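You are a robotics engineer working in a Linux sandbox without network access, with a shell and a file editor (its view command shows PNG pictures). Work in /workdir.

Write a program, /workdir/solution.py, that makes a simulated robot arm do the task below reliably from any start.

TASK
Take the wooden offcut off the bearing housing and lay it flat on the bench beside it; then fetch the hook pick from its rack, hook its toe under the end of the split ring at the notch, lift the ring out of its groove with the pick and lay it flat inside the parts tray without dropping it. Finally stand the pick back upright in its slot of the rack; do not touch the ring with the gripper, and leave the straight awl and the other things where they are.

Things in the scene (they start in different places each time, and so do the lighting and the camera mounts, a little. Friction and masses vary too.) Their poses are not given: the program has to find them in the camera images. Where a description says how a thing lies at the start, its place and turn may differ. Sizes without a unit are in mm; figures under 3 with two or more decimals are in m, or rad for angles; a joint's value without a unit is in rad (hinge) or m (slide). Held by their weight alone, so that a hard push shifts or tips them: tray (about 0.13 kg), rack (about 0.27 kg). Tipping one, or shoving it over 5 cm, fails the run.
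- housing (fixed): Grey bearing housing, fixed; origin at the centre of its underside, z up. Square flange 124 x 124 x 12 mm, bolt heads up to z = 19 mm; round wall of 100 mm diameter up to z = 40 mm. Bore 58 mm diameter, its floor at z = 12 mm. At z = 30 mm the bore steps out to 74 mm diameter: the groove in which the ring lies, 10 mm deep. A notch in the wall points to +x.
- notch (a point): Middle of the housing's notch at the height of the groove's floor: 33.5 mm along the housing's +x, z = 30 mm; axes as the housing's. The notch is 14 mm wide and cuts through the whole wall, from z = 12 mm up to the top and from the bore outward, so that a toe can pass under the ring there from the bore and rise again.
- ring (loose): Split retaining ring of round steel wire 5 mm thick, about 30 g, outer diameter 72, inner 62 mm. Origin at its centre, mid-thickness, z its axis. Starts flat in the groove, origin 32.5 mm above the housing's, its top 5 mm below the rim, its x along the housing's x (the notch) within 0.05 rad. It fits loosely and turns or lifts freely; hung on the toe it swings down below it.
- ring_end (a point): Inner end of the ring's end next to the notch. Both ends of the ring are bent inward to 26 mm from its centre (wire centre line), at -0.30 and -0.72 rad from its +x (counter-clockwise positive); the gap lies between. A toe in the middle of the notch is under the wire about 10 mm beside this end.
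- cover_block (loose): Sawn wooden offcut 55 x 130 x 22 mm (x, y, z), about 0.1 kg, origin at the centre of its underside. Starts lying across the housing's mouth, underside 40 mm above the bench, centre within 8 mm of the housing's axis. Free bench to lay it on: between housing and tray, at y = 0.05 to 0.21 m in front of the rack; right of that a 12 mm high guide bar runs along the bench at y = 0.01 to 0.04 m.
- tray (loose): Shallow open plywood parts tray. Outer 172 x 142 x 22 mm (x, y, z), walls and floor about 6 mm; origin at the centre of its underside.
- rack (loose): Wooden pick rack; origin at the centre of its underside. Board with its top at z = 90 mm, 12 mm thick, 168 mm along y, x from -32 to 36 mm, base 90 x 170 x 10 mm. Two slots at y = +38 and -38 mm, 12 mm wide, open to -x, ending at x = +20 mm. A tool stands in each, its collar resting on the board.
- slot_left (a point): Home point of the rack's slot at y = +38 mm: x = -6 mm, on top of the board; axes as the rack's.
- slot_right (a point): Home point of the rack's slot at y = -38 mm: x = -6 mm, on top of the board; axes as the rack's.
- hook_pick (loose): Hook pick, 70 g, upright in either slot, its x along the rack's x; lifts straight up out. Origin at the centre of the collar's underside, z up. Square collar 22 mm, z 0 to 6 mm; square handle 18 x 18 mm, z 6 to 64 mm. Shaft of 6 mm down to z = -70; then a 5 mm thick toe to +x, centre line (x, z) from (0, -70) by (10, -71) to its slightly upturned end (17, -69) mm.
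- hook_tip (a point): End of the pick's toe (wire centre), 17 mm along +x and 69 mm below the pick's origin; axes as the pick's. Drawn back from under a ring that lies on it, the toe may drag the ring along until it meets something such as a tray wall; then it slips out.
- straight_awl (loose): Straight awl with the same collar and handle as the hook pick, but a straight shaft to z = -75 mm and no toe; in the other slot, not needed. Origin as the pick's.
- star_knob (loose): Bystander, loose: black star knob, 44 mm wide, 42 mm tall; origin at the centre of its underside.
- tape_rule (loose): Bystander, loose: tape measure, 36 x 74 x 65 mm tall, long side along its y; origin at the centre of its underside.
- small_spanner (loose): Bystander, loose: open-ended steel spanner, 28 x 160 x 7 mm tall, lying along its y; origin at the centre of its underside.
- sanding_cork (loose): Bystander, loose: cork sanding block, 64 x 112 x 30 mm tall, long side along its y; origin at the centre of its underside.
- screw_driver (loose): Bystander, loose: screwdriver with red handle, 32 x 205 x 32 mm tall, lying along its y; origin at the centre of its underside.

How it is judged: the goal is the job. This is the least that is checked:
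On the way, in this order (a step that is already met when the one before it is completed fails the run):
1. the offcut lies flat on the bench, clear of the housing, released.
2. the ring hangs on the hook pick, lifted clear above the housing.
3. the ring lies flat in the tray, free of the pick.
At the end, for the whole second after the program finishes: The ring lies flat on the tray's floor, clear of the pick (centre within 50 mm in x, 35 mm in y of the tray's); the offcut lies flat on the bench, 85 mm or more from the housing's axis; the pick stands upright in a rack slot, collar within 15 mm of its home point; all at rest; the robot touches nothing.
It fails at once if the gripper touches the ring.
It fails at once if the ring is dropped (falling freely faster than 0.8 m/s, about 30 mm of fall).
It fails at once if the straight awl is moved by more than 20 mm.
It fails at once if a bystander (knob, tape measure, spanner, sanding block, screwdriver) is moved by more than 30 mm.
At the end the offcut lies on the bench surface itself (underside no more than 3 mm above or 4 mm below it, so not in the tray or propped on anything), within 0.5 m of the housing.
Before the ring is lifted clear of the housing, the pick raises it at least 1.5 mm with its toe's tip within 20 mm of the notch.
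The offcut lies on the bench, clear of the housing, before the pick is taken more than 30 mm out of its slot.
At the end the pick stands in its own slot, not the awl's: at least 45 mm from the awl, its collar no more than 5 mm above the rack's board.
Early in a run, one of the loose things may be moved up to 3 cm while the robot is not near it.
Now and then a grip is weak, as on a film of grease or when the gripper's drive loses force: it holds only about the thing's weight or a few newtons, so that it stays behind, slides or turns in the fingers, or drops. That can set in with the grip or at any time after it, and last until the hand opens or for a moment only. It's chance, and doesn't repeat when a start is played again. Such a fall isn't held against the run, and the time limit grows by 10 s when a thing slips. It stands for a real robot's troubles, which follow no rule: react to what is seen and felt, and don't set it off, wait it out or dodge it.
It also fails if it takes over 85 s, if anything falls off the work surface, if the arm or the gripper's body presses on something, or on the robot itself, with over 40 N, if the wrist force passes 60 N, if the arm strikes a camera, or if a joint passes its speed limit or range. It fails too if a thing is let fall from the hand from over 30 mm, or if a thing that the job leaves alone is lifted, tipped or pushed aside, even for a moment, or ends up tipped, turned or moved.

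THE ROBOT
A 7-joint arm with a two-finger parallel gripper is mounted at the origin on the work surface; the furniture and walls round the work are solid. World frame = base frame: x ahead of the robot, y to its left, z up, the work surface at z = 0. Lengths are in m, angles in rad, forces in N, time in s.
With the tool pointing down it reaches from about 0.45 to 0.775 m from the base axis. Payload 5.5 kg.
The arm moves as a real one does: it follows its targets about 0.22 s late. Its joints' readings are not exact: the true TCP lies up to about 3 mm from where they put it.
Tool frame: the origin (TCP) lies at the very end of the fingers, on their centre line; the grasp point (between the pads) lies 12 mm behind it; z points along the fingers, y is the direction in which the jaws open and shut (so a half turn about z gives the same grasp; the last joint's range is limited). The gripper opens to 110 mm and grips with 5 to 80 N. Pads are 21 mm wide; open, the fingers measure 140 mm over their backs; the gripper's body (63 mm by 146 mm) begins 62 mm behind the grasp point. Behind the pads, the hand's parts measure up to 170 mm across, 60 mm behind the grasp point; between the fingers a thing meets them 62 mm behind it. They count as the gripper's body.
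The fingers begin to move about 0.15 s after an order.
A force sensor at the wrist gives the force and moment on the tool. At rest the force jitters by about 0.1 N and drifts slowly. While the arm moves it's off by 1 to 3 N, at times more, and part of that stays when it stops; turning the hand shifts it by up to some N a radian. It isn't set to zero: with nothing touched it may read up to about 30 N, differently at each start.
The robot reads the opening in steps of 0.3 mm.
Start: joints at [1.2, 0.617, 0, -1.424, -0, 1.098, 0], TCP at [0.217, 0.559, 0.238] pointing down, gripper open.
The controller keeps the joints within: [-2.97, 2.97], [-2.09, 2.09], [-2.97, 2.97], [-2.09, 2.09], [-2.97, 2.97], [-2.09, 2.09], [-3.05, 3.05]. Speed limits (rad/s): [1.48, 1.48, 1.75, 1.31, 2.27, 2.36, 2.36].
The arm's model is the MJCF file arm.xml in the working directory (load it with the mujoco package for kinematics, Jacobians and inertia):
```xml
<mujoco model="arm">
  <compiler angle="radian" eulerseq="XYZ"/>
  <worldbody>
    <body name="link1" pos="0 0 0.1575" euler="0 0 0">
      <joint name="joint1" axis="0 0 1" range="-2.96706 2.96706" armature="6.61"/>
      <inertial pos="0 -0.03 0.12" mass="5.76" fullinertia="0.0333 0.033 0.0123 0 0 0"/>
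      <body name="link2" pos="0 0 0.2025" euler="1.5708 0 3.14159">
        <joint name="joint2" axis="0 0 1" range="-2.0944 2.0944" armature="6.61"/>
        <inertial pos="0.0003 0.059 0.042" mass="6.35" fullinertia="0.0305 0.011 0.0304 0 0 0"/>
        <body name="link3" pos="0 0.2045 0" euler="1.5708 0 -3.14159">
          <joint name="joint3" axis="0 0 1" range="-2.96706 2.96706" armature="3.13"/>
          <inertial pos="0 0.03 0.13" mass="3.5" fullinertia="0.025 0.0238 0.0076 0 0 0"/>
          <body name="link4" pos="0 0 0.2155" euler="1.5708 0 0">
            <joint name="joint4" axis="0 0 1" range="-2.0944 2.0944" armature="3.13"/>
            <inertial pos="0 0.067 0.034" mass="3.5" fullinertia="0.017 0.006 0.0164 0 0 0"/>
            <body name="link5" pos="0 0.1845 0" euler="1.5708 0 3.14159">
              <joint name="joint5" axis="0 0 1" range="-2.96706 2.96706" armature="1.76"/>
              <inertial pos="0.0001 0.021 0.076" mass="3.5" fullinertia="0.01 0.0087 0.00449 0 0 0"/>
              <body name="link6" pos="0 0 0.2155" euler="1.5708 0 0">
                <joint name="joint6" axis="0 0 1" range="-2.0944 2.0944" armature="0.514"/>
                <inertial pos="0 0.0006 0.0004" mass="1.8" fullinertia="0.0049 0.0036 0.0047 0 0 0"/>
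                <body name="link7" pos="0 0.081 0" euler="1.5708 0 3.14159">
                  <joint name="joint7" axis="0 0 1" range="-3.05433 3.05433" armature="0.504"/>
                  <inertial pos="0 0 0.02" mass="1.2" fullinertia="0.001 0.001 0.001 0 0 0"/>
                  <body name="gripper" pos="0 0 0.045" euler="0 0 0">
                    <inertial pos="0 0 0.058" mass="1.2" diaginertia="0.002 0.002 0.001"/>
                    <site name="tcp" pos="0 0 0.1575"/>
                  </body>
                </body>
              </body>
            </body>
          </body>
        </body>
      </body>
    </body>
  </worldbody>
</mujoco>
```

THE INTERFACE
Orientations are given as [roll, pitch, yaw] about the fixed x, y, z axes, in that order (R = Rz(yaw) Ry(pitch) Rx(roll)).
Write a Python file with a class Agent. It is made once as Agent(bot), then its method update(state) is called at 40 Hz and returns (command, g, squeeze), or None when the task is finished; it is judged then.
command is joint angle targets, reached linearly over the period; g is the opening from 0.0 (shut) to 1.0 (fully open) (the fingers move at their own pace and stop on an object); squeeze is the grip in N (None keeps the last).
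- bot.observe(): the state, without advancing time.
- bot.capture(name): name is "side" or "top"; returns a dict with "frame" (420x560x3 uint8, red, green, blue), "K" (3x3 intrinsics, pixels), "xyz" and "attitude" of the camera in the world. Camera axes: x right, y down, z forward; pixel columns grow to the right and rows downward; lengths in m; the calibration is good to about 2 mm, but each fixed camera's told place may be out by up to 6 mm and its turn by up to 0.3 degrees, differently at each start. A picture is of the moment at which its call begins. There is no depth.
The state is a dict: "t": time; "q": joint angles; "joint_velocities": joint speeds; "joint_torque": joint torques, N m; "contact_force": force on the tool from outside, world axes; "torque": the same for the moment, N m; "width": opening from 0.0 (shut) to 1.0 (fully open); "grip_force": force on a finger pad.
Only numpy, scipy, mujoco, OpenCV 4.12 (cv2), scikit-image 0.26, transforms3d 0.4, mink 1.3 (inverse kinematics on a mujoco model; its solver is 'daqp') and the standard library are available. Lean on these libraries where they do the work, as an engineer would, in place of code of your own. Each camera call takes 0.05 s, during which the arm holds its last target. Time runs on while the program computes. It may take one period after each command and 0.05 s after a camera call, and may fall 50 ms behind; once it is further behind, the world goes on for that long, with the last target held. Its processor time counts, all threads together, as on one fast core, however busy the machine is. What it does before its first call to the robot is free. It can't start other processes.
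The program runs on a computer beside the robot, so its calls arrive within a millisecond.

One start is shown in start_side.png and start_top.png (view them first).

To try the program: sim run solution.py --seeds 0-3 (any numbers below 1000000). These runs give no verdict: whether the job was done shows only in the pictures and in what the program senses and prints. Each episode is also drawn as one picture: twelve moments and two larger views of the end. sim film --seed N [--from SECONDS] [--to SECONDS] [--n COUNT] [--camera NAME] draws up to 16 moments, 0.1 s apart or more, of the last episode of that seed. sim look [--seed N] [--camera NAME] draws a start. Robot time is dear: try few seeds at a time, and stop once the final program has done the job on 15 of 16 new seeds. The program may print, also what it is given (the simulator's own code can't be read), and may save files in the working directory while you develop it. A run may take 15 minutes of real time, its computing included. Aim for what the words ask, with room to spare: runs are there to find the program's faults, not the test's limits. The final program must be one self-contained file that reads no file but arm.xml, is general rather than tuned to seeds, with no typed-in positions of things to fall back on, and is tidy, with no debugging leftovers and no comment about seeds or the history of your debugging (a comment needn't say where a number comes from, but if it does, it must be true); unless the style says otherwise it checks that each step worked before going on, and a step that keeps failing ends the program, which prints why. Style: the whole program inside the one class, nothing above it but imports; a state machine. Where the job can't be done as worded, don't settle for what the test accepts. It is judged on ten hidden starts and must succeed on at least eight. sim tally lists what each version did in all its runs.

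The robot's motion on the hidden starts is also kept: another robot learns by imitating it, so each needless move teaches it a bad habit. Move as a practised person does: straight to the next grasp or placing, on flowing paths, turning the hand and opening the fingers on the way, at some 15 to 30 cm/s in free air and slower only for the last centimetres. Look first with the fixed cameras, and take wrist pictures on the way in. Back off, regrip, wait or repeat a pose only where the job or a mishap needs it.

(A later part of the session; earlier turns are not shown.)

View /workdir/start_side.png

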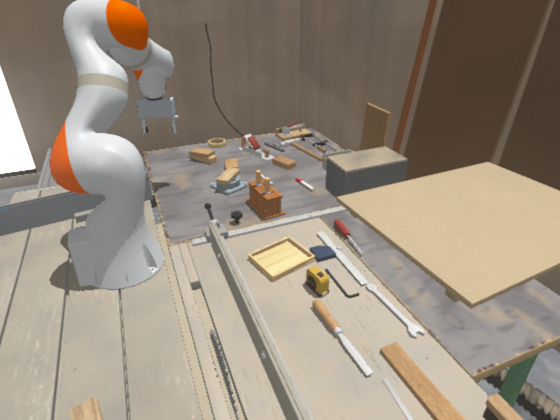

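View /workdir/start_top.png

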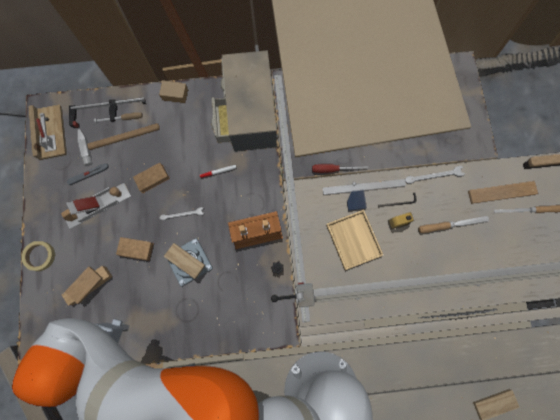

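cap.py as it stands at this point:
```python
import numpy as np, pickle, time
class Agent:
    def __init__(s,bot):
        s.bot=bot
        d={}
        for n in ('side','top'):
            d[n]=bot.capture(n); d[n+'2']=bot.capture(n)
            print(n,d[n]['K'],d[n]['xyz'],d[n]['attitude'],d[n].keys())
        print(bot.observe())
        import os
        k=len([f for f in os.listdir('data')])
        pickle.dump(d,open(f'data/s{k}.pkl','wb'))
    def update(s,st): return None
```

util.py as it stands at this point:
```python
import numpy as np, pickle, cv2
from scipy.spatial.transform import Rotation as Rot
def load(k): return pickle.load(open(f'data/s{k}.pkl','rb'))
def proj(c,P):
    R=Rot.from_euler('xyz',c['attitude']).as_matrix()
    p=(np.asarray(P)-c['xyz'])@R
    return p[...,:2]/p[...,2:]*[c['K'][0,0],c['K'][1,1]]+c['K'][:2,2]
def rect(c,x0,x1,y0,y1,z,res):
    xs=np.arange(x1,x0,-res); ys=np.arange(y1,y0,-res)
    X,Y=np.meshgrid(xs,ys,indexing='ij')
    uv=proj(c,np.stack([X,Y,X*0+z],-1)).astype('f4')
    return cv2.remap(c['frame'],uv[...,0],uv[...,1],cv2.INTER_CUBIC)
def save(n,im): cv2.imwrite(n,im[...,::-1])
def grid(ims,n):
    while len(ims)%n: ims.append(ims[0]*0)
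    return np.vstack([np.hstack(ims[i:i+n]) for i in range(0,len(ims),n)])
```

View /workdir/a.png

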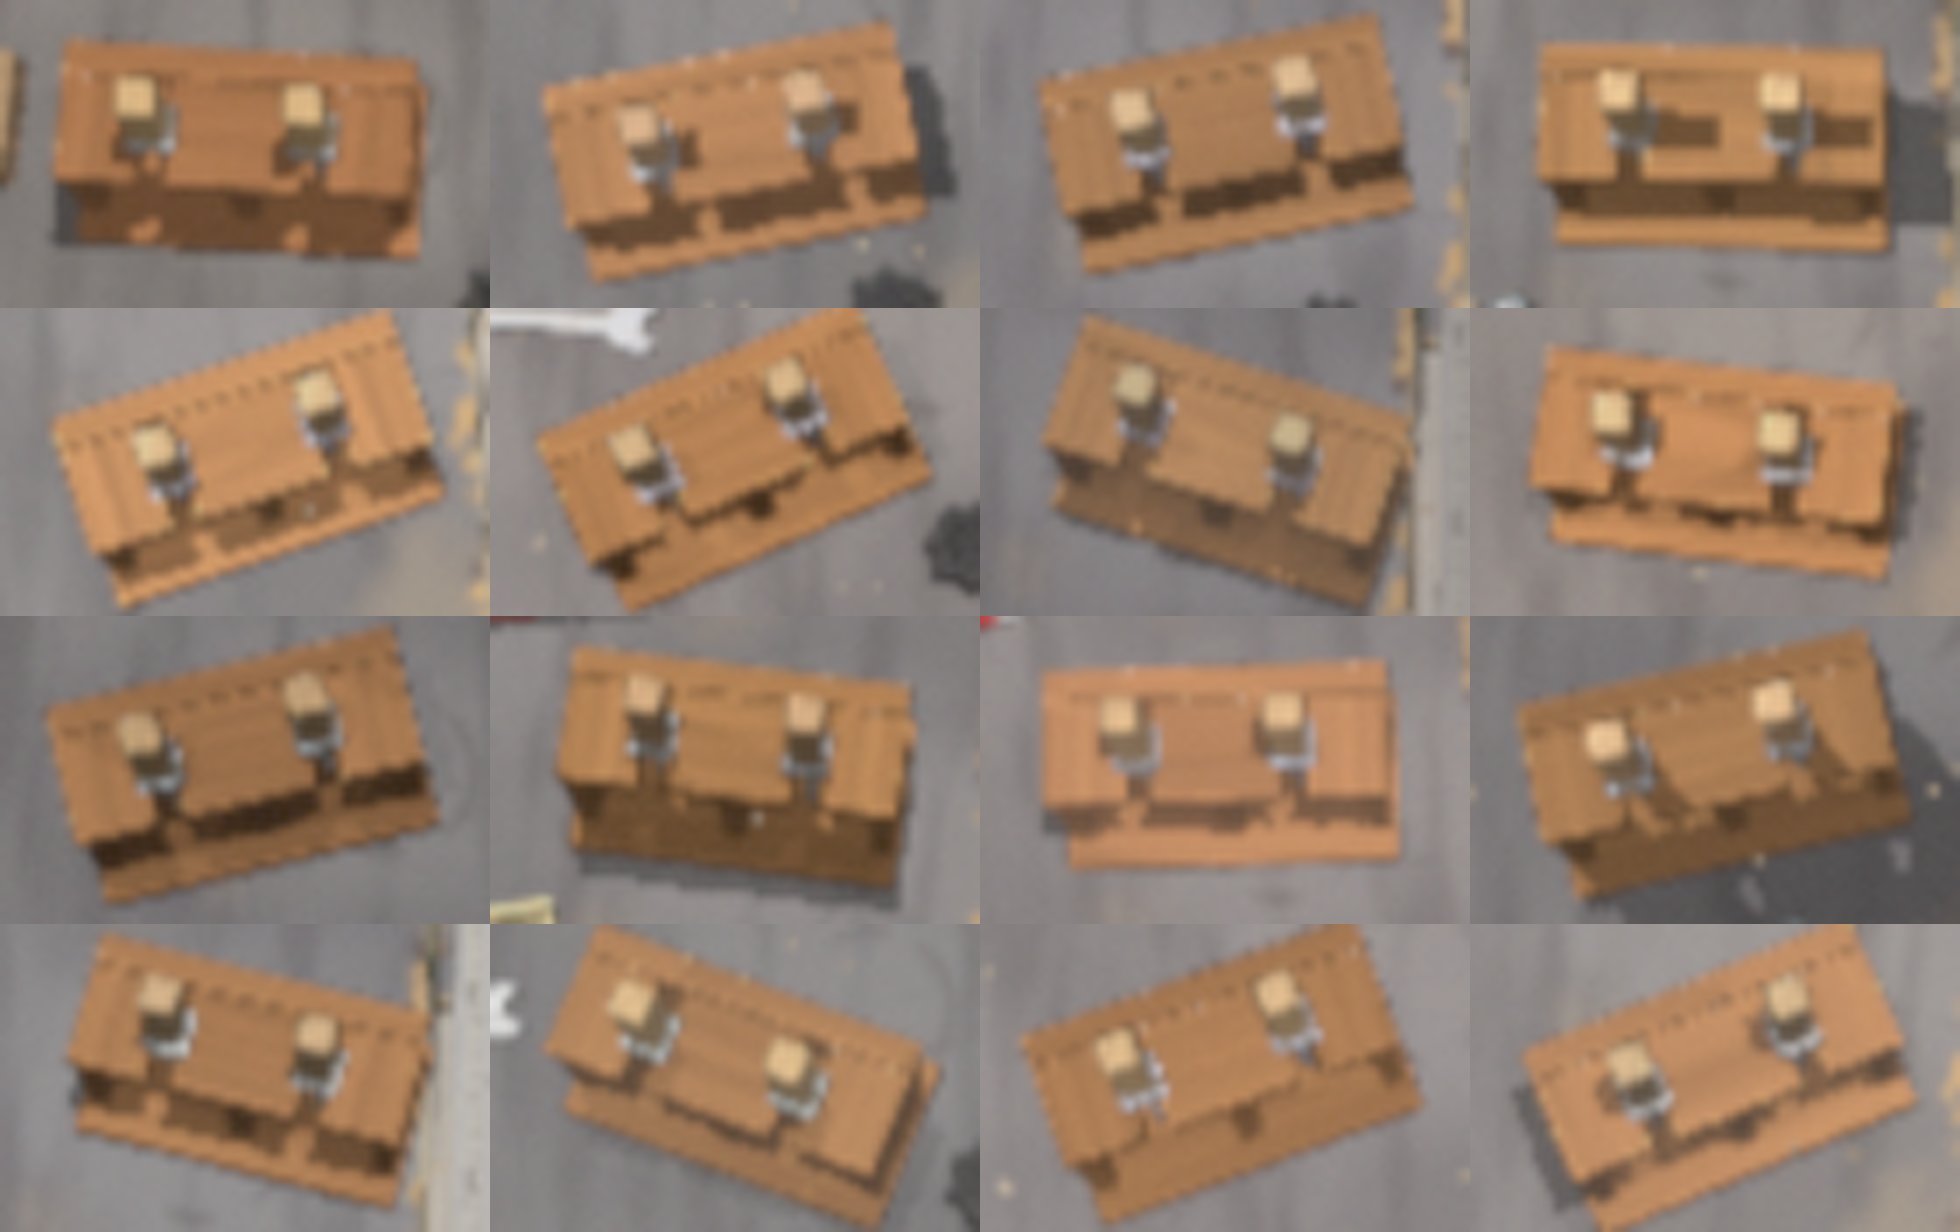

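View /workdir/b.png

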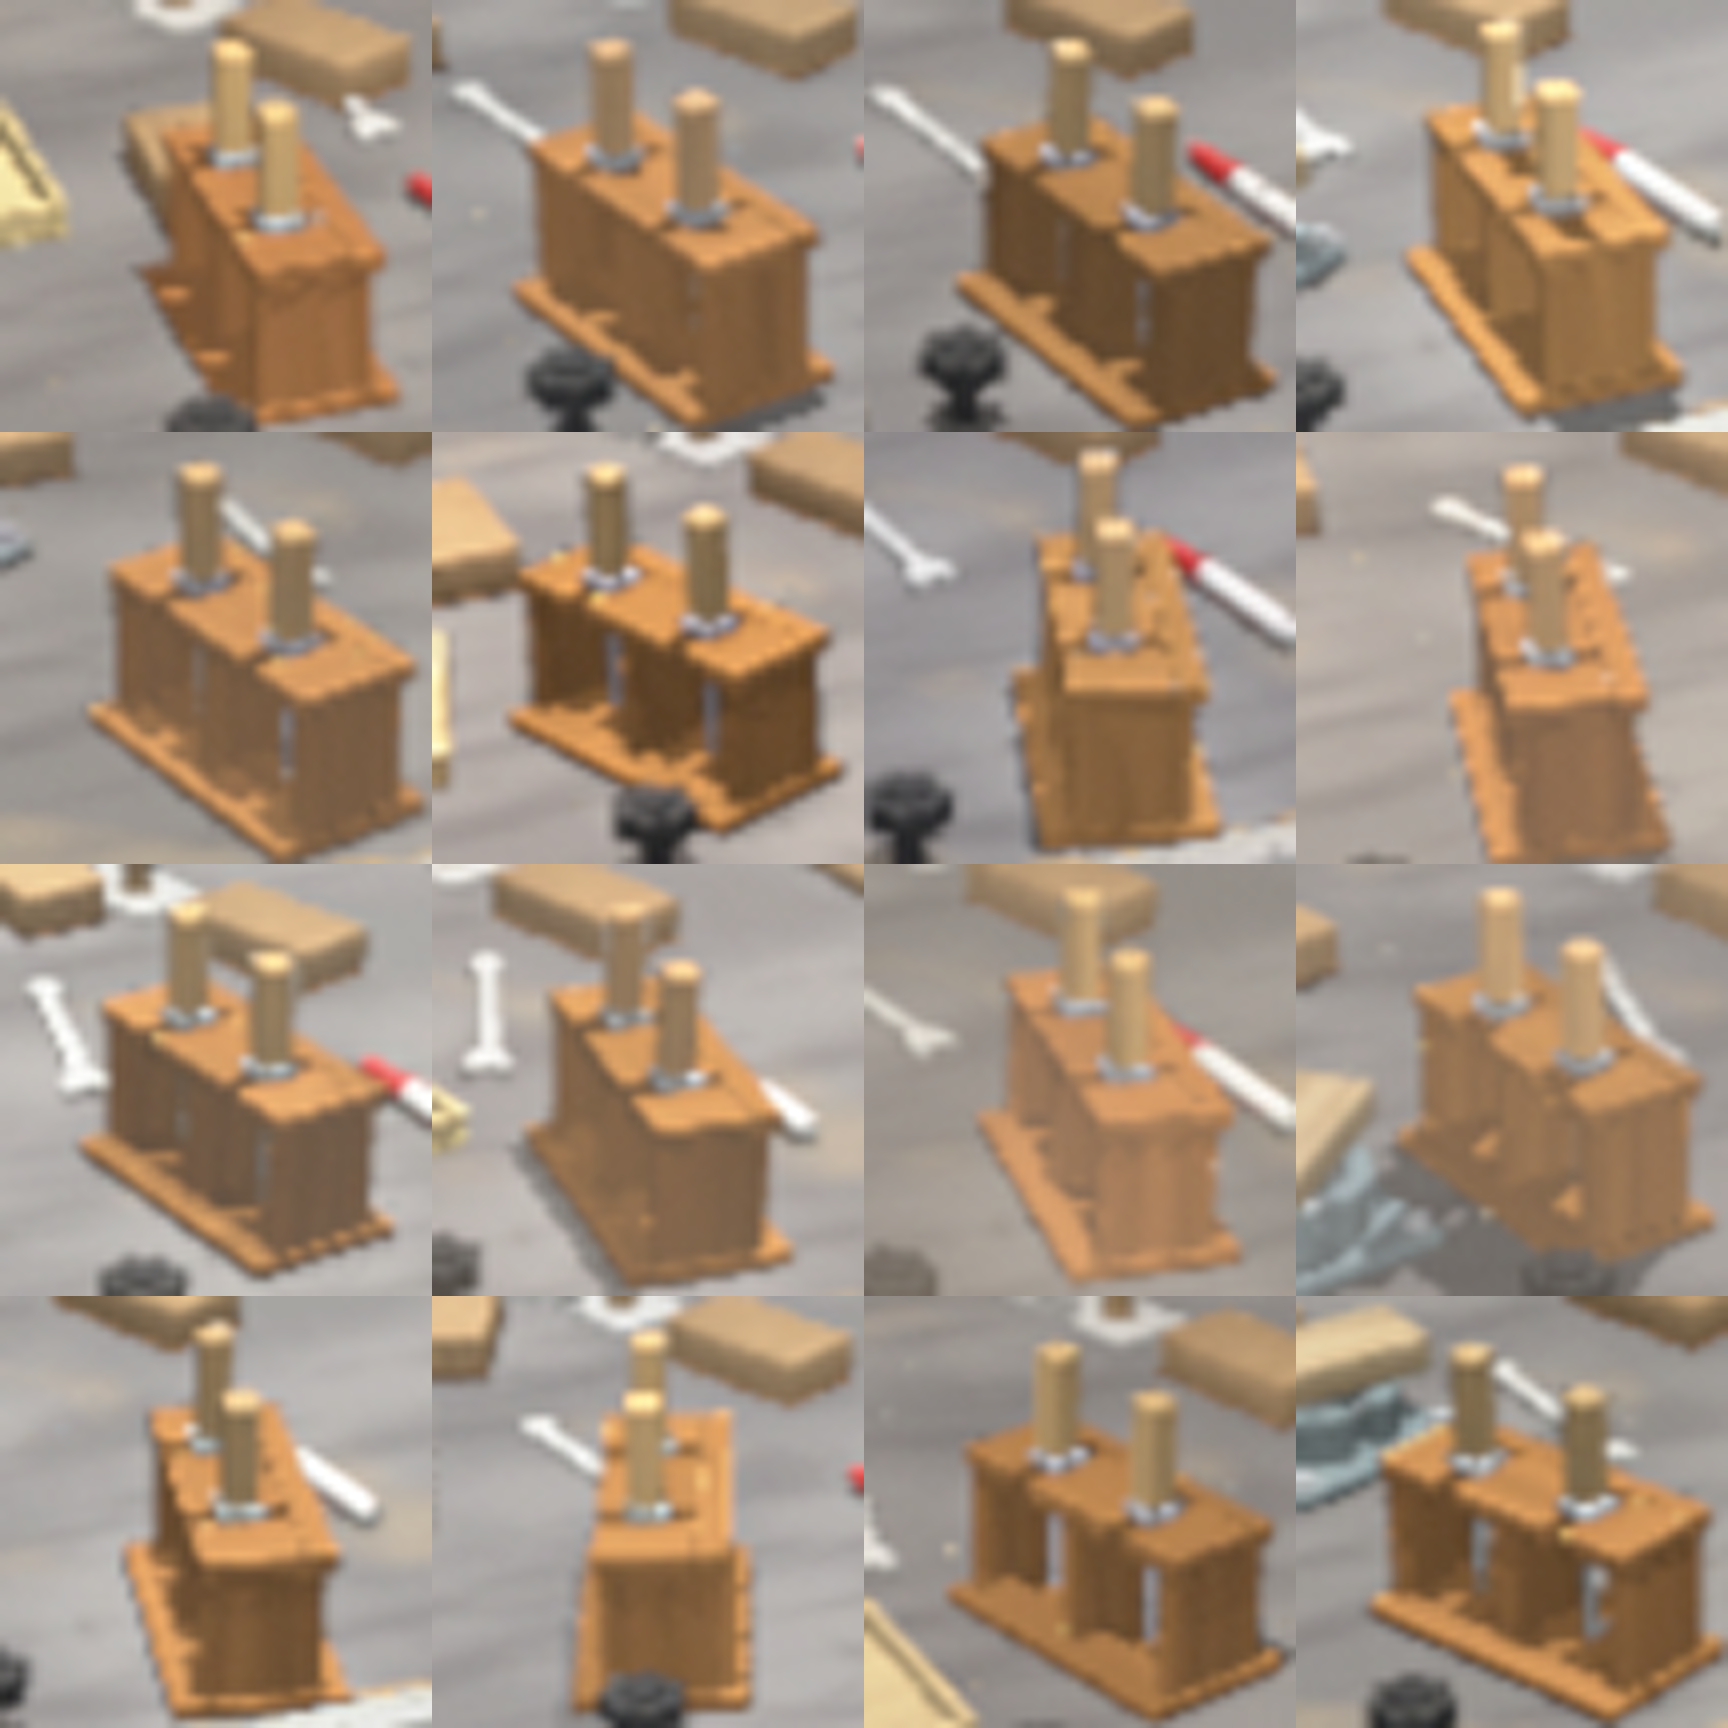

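```bash
cd /workdir; sed -i 's#data/s{k}#data/s{k}#' cap.py; sim run cap.py --seeds 14 --film | tail -5; ls pics; sim film --seed 14 --n 1; sim look --seed 14 --camera side
```

```text
    {'t': 0.2, 'q': array([ 1.20000109e+00,  6.17299202e-01, -3.96542458e-07, -1.42439919e+00,
            1.89645779e-06,  1.09829946e+00,  4.27775034e-08]), 'joint_velocities': array([-0.00065725, -0.00082279,  0.00050291,  0.000588  ,  0.00024116,
            0.00052561,  0.00060714]), 'joint_torque': array([ 1.67102839e-02, -6.03282678e+01, -4.69057986e-01,  2.47468936e+01,
           -6.10151142e-01, -7.77838137e-04, -4.83044282e-03]), 'contact_force': array([ 3.10822818,  2.22069006, -1.12113208]), 'torque': array([-0.01744842,  0.04859208,  0.05236247]), 'grip_force': 0.0, 'width': 0.9988235294117647}
1 run
look_1.png
picture: /workdir/pics/part_0_14.png
picture: /workdir/pics/look_2.png
```

View /workdir/pics/part_0_14.png

```bash
cd /workdir; sim film --seed 14 --n 1 --camera xx; ls -la pics . ; python -c "
import cv2,glob
for f in glob.glob('pics/*'):print(f,cv2.imread(f).shape)"
```

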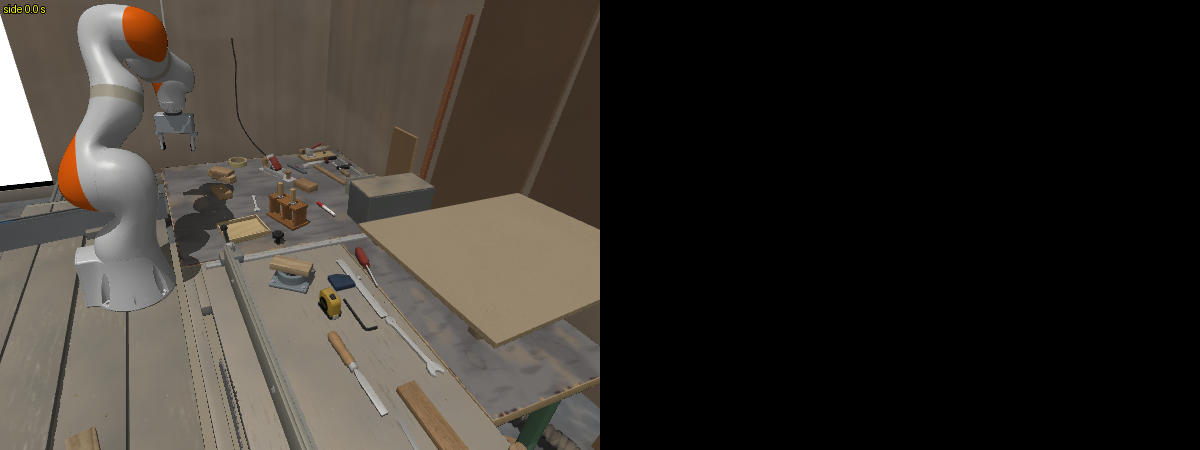

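```text
.:
total 4836
drwxr-xr-x  4 agent agent    4096 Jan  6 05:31 .
drwxr-xr-x 23 root  root     4096 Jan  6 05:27 ..
-rw-r--r--  1 agent agent 1852907 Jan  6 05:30 a.png
-rw-r--r--  1 agent agent    2241 Jan  1  1970 arm.xml
-rw-r--r--  1 agent agent 2437442 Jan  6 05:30 b.png
-rw-r--r--  1 agent agent     443 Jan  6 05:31 cap.py
drwxr-xr-x  2 agent agent    4096 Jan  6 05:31 data
drwxr-xr-x  2 agent agent    4096 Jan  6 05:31 pics
-rw-r--r--  1 agent agent  308465 Jan  1  1970 start_side.png
-rw-r--r--  1 agent agent  309194 Jan  1  1970 start_top.png
-rw-r--r--  1 agent agent     745 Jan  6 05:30 util.py
-rw-r--r--  1 agent agent     746 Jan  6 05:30 v1.py

pics:
total 876
drwxr-xr-x 2 agent agent   4096 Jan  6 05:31 .
drwxr-xr-x 4 agent agent   4096 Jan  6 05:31 ..
-rw-r--r-- 1 agent agent 308575 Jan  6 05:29 look_1.png
-rw-r--r-- 1 agent agent 304766 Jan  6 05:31 look_2.png
-rw-r--r-- 1 agent agent 269345 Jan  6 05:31 part_0_14.png
pics/part_0_14.png (450, 1200, 3)
pics/look_1.png (420, 560, 3)
pics/look_2.png (420, 560, 3)
refused: cameras: side, top
```

```bash
cd /workdir; cat > v2.py <<'E'
from util import *
T=[];S=[]
for k in range(16):
    d=load(k)
    im=rect(d['top'],.45,.85,-.05,.45,.09,.002)
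    h=cv2.cvtColor(im,cv2.COLOR_RGB2HSV)
    m=((h[...,0]<15)&(h[...,0]>6)&(h[...,1]>125)).astype('u1')
    n,l,st,c=cv2.connectedComponentsWithStats(m)
    i=1+np.argmax(st[1:,4]); p=np.array([.85-c[i,1]*.002,.45-c[i,0]*.002,.07])
    for n,L in(('top',T),('side',S)):
        u,v=proj(d[n],p).astype(int)
        f=(d[n]['frame'].astype(float)+d[n+'2']['frame'])/2
        w,hh=(24,15) if n=='top' else (22,22)
        if n=='side': v+=4
        f=f[v-hh:v+hh,u-w:u+w]
        g=np.clip((f[...,2]/f[...,0]-.25)/.8,0,1)
        L.append(cv2.resize(cv2.applyColorMap((255*g).astype('u1'),cv2.COLORMAP_TURBO)[...,::-1],None,fx=10,fy=10,interpolation=cv2.INTER_NEAREST))
save('a.png',grid(T,4));save('b.png',grid(S,4))
E
python v2.py
```

View /workdir/a.png

View /workdir/b.png

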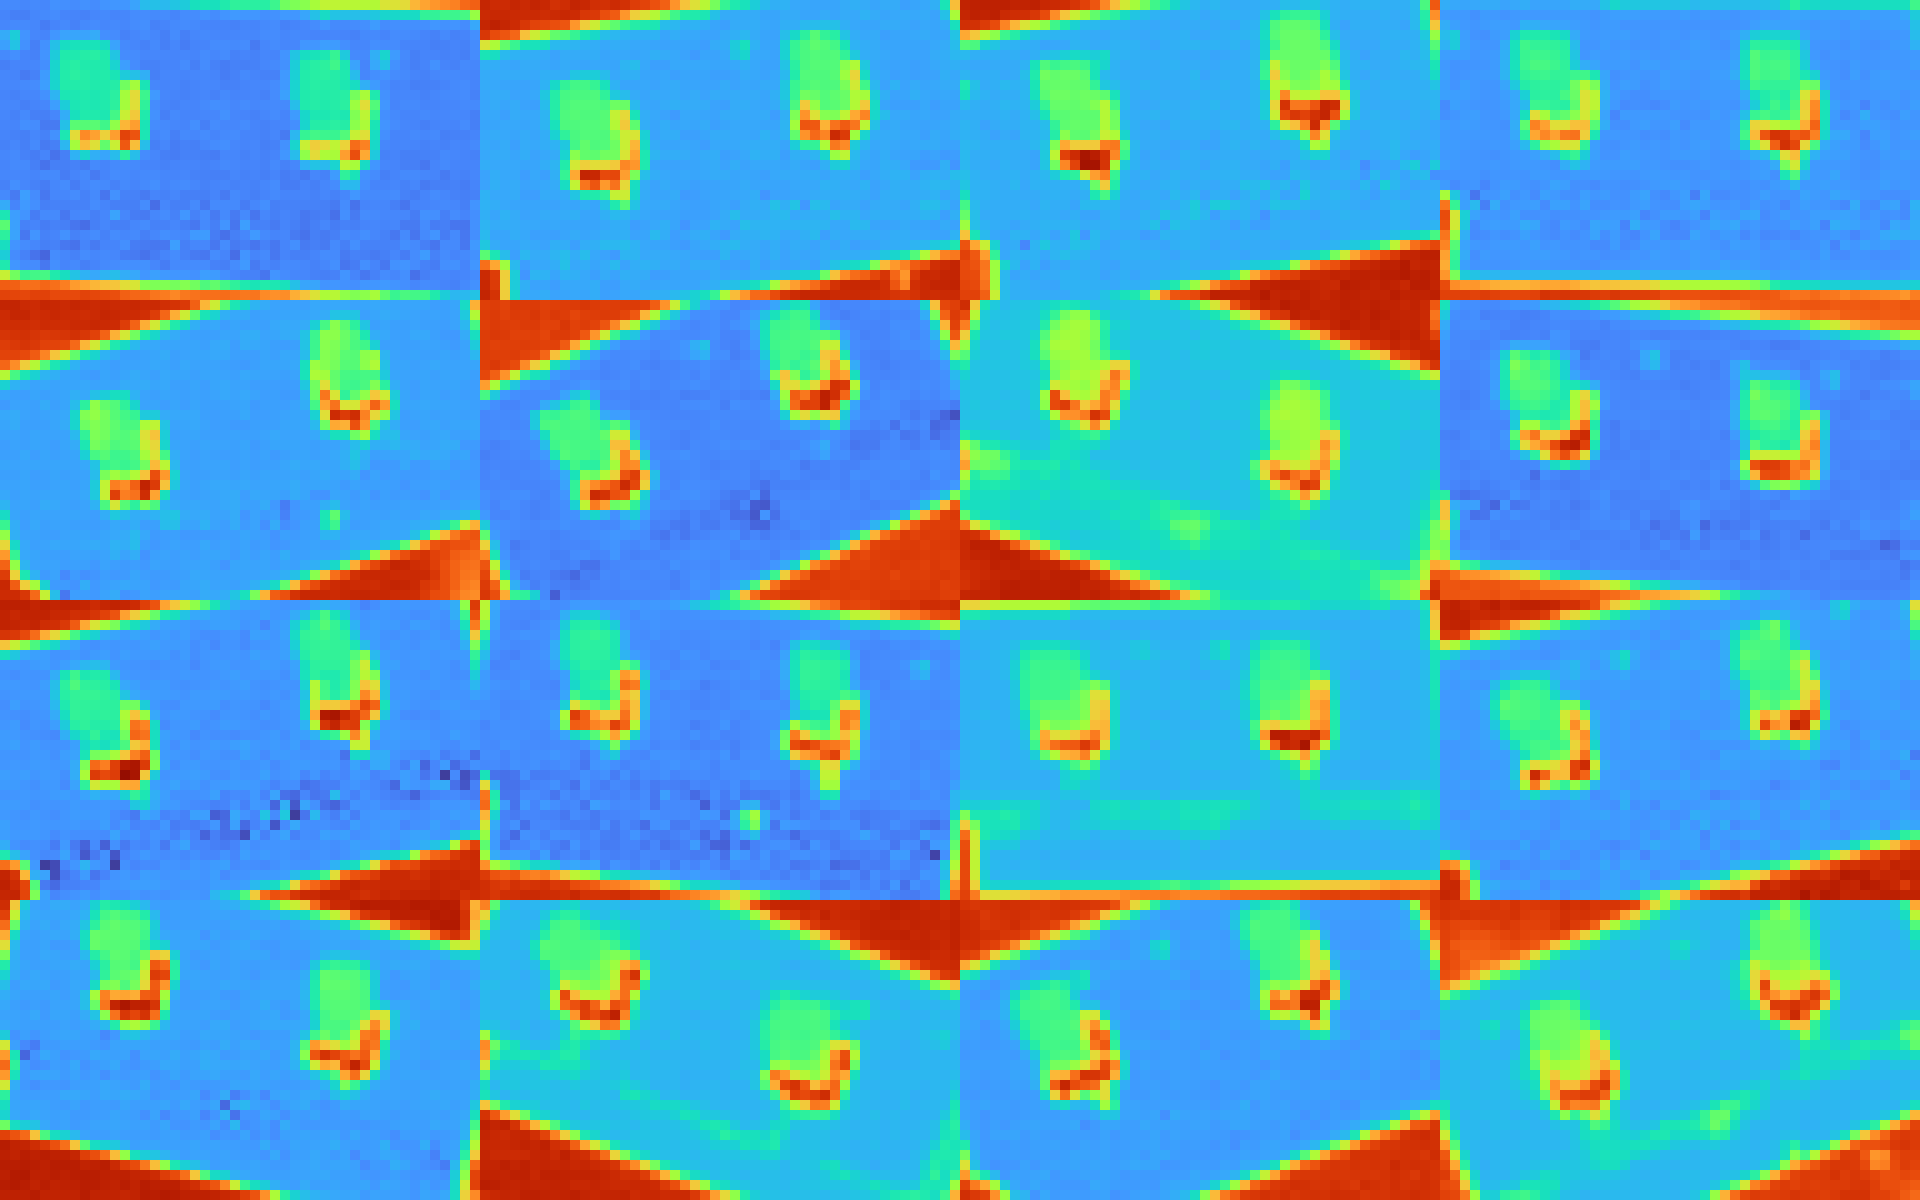

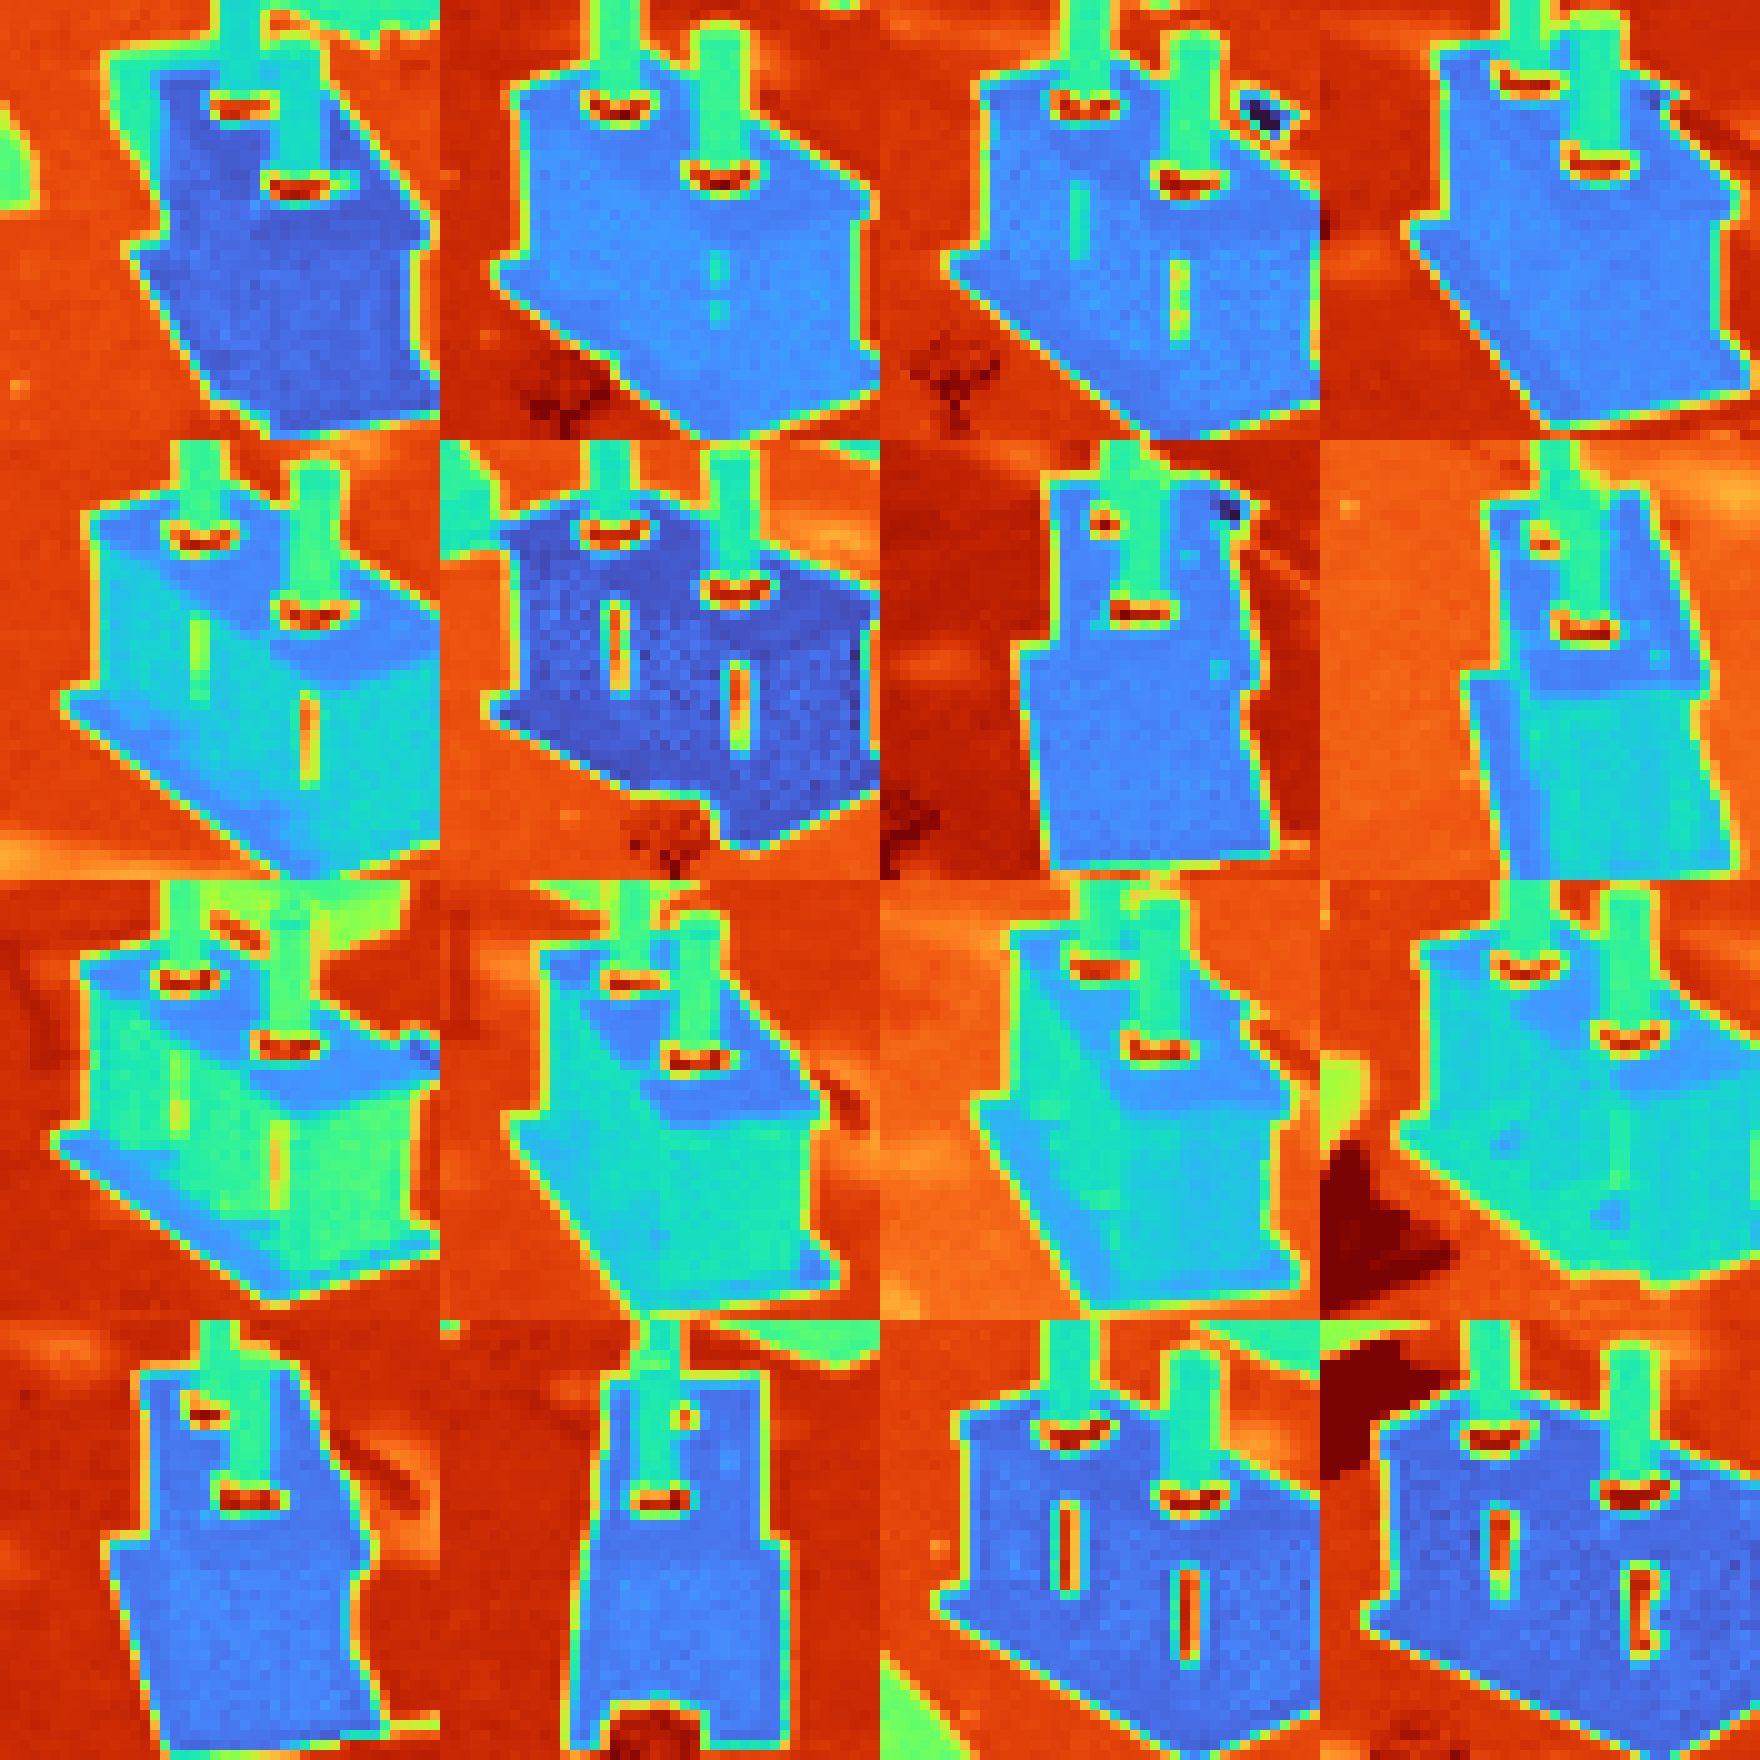

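```bash
cd /workdir; cat > v3.py <<'E'
from util import *
A=[];B=[]
for k in range(0,16):
    d=load(k)
    f=rect(d['top'],.25,.8,-.45,.65,0.03,.0025).astype('f4')+4
    L=np.log(f)
    a=L[...,0]-L[...,2]; b=L[...,0]-2*L[...,1]+L[...,2]
    A.append(cv2.applyColorMap(np.clip((a+.3)/1.6*255,0,255).astype('u1'),cv2.COLORMAP_TURBO)[...,::-1])
    B.append(cv2.applyColorMap(np.clip((b+.6)/.9*255,0,255).astype('u1'),cv2.COLORMAP_TURBO)[...,::-1])
save('a.png',grid(A,4));save('b.png',grid(B,4))
E
python v3.py
```

View /workdir/a.png

View /workdir/b.png

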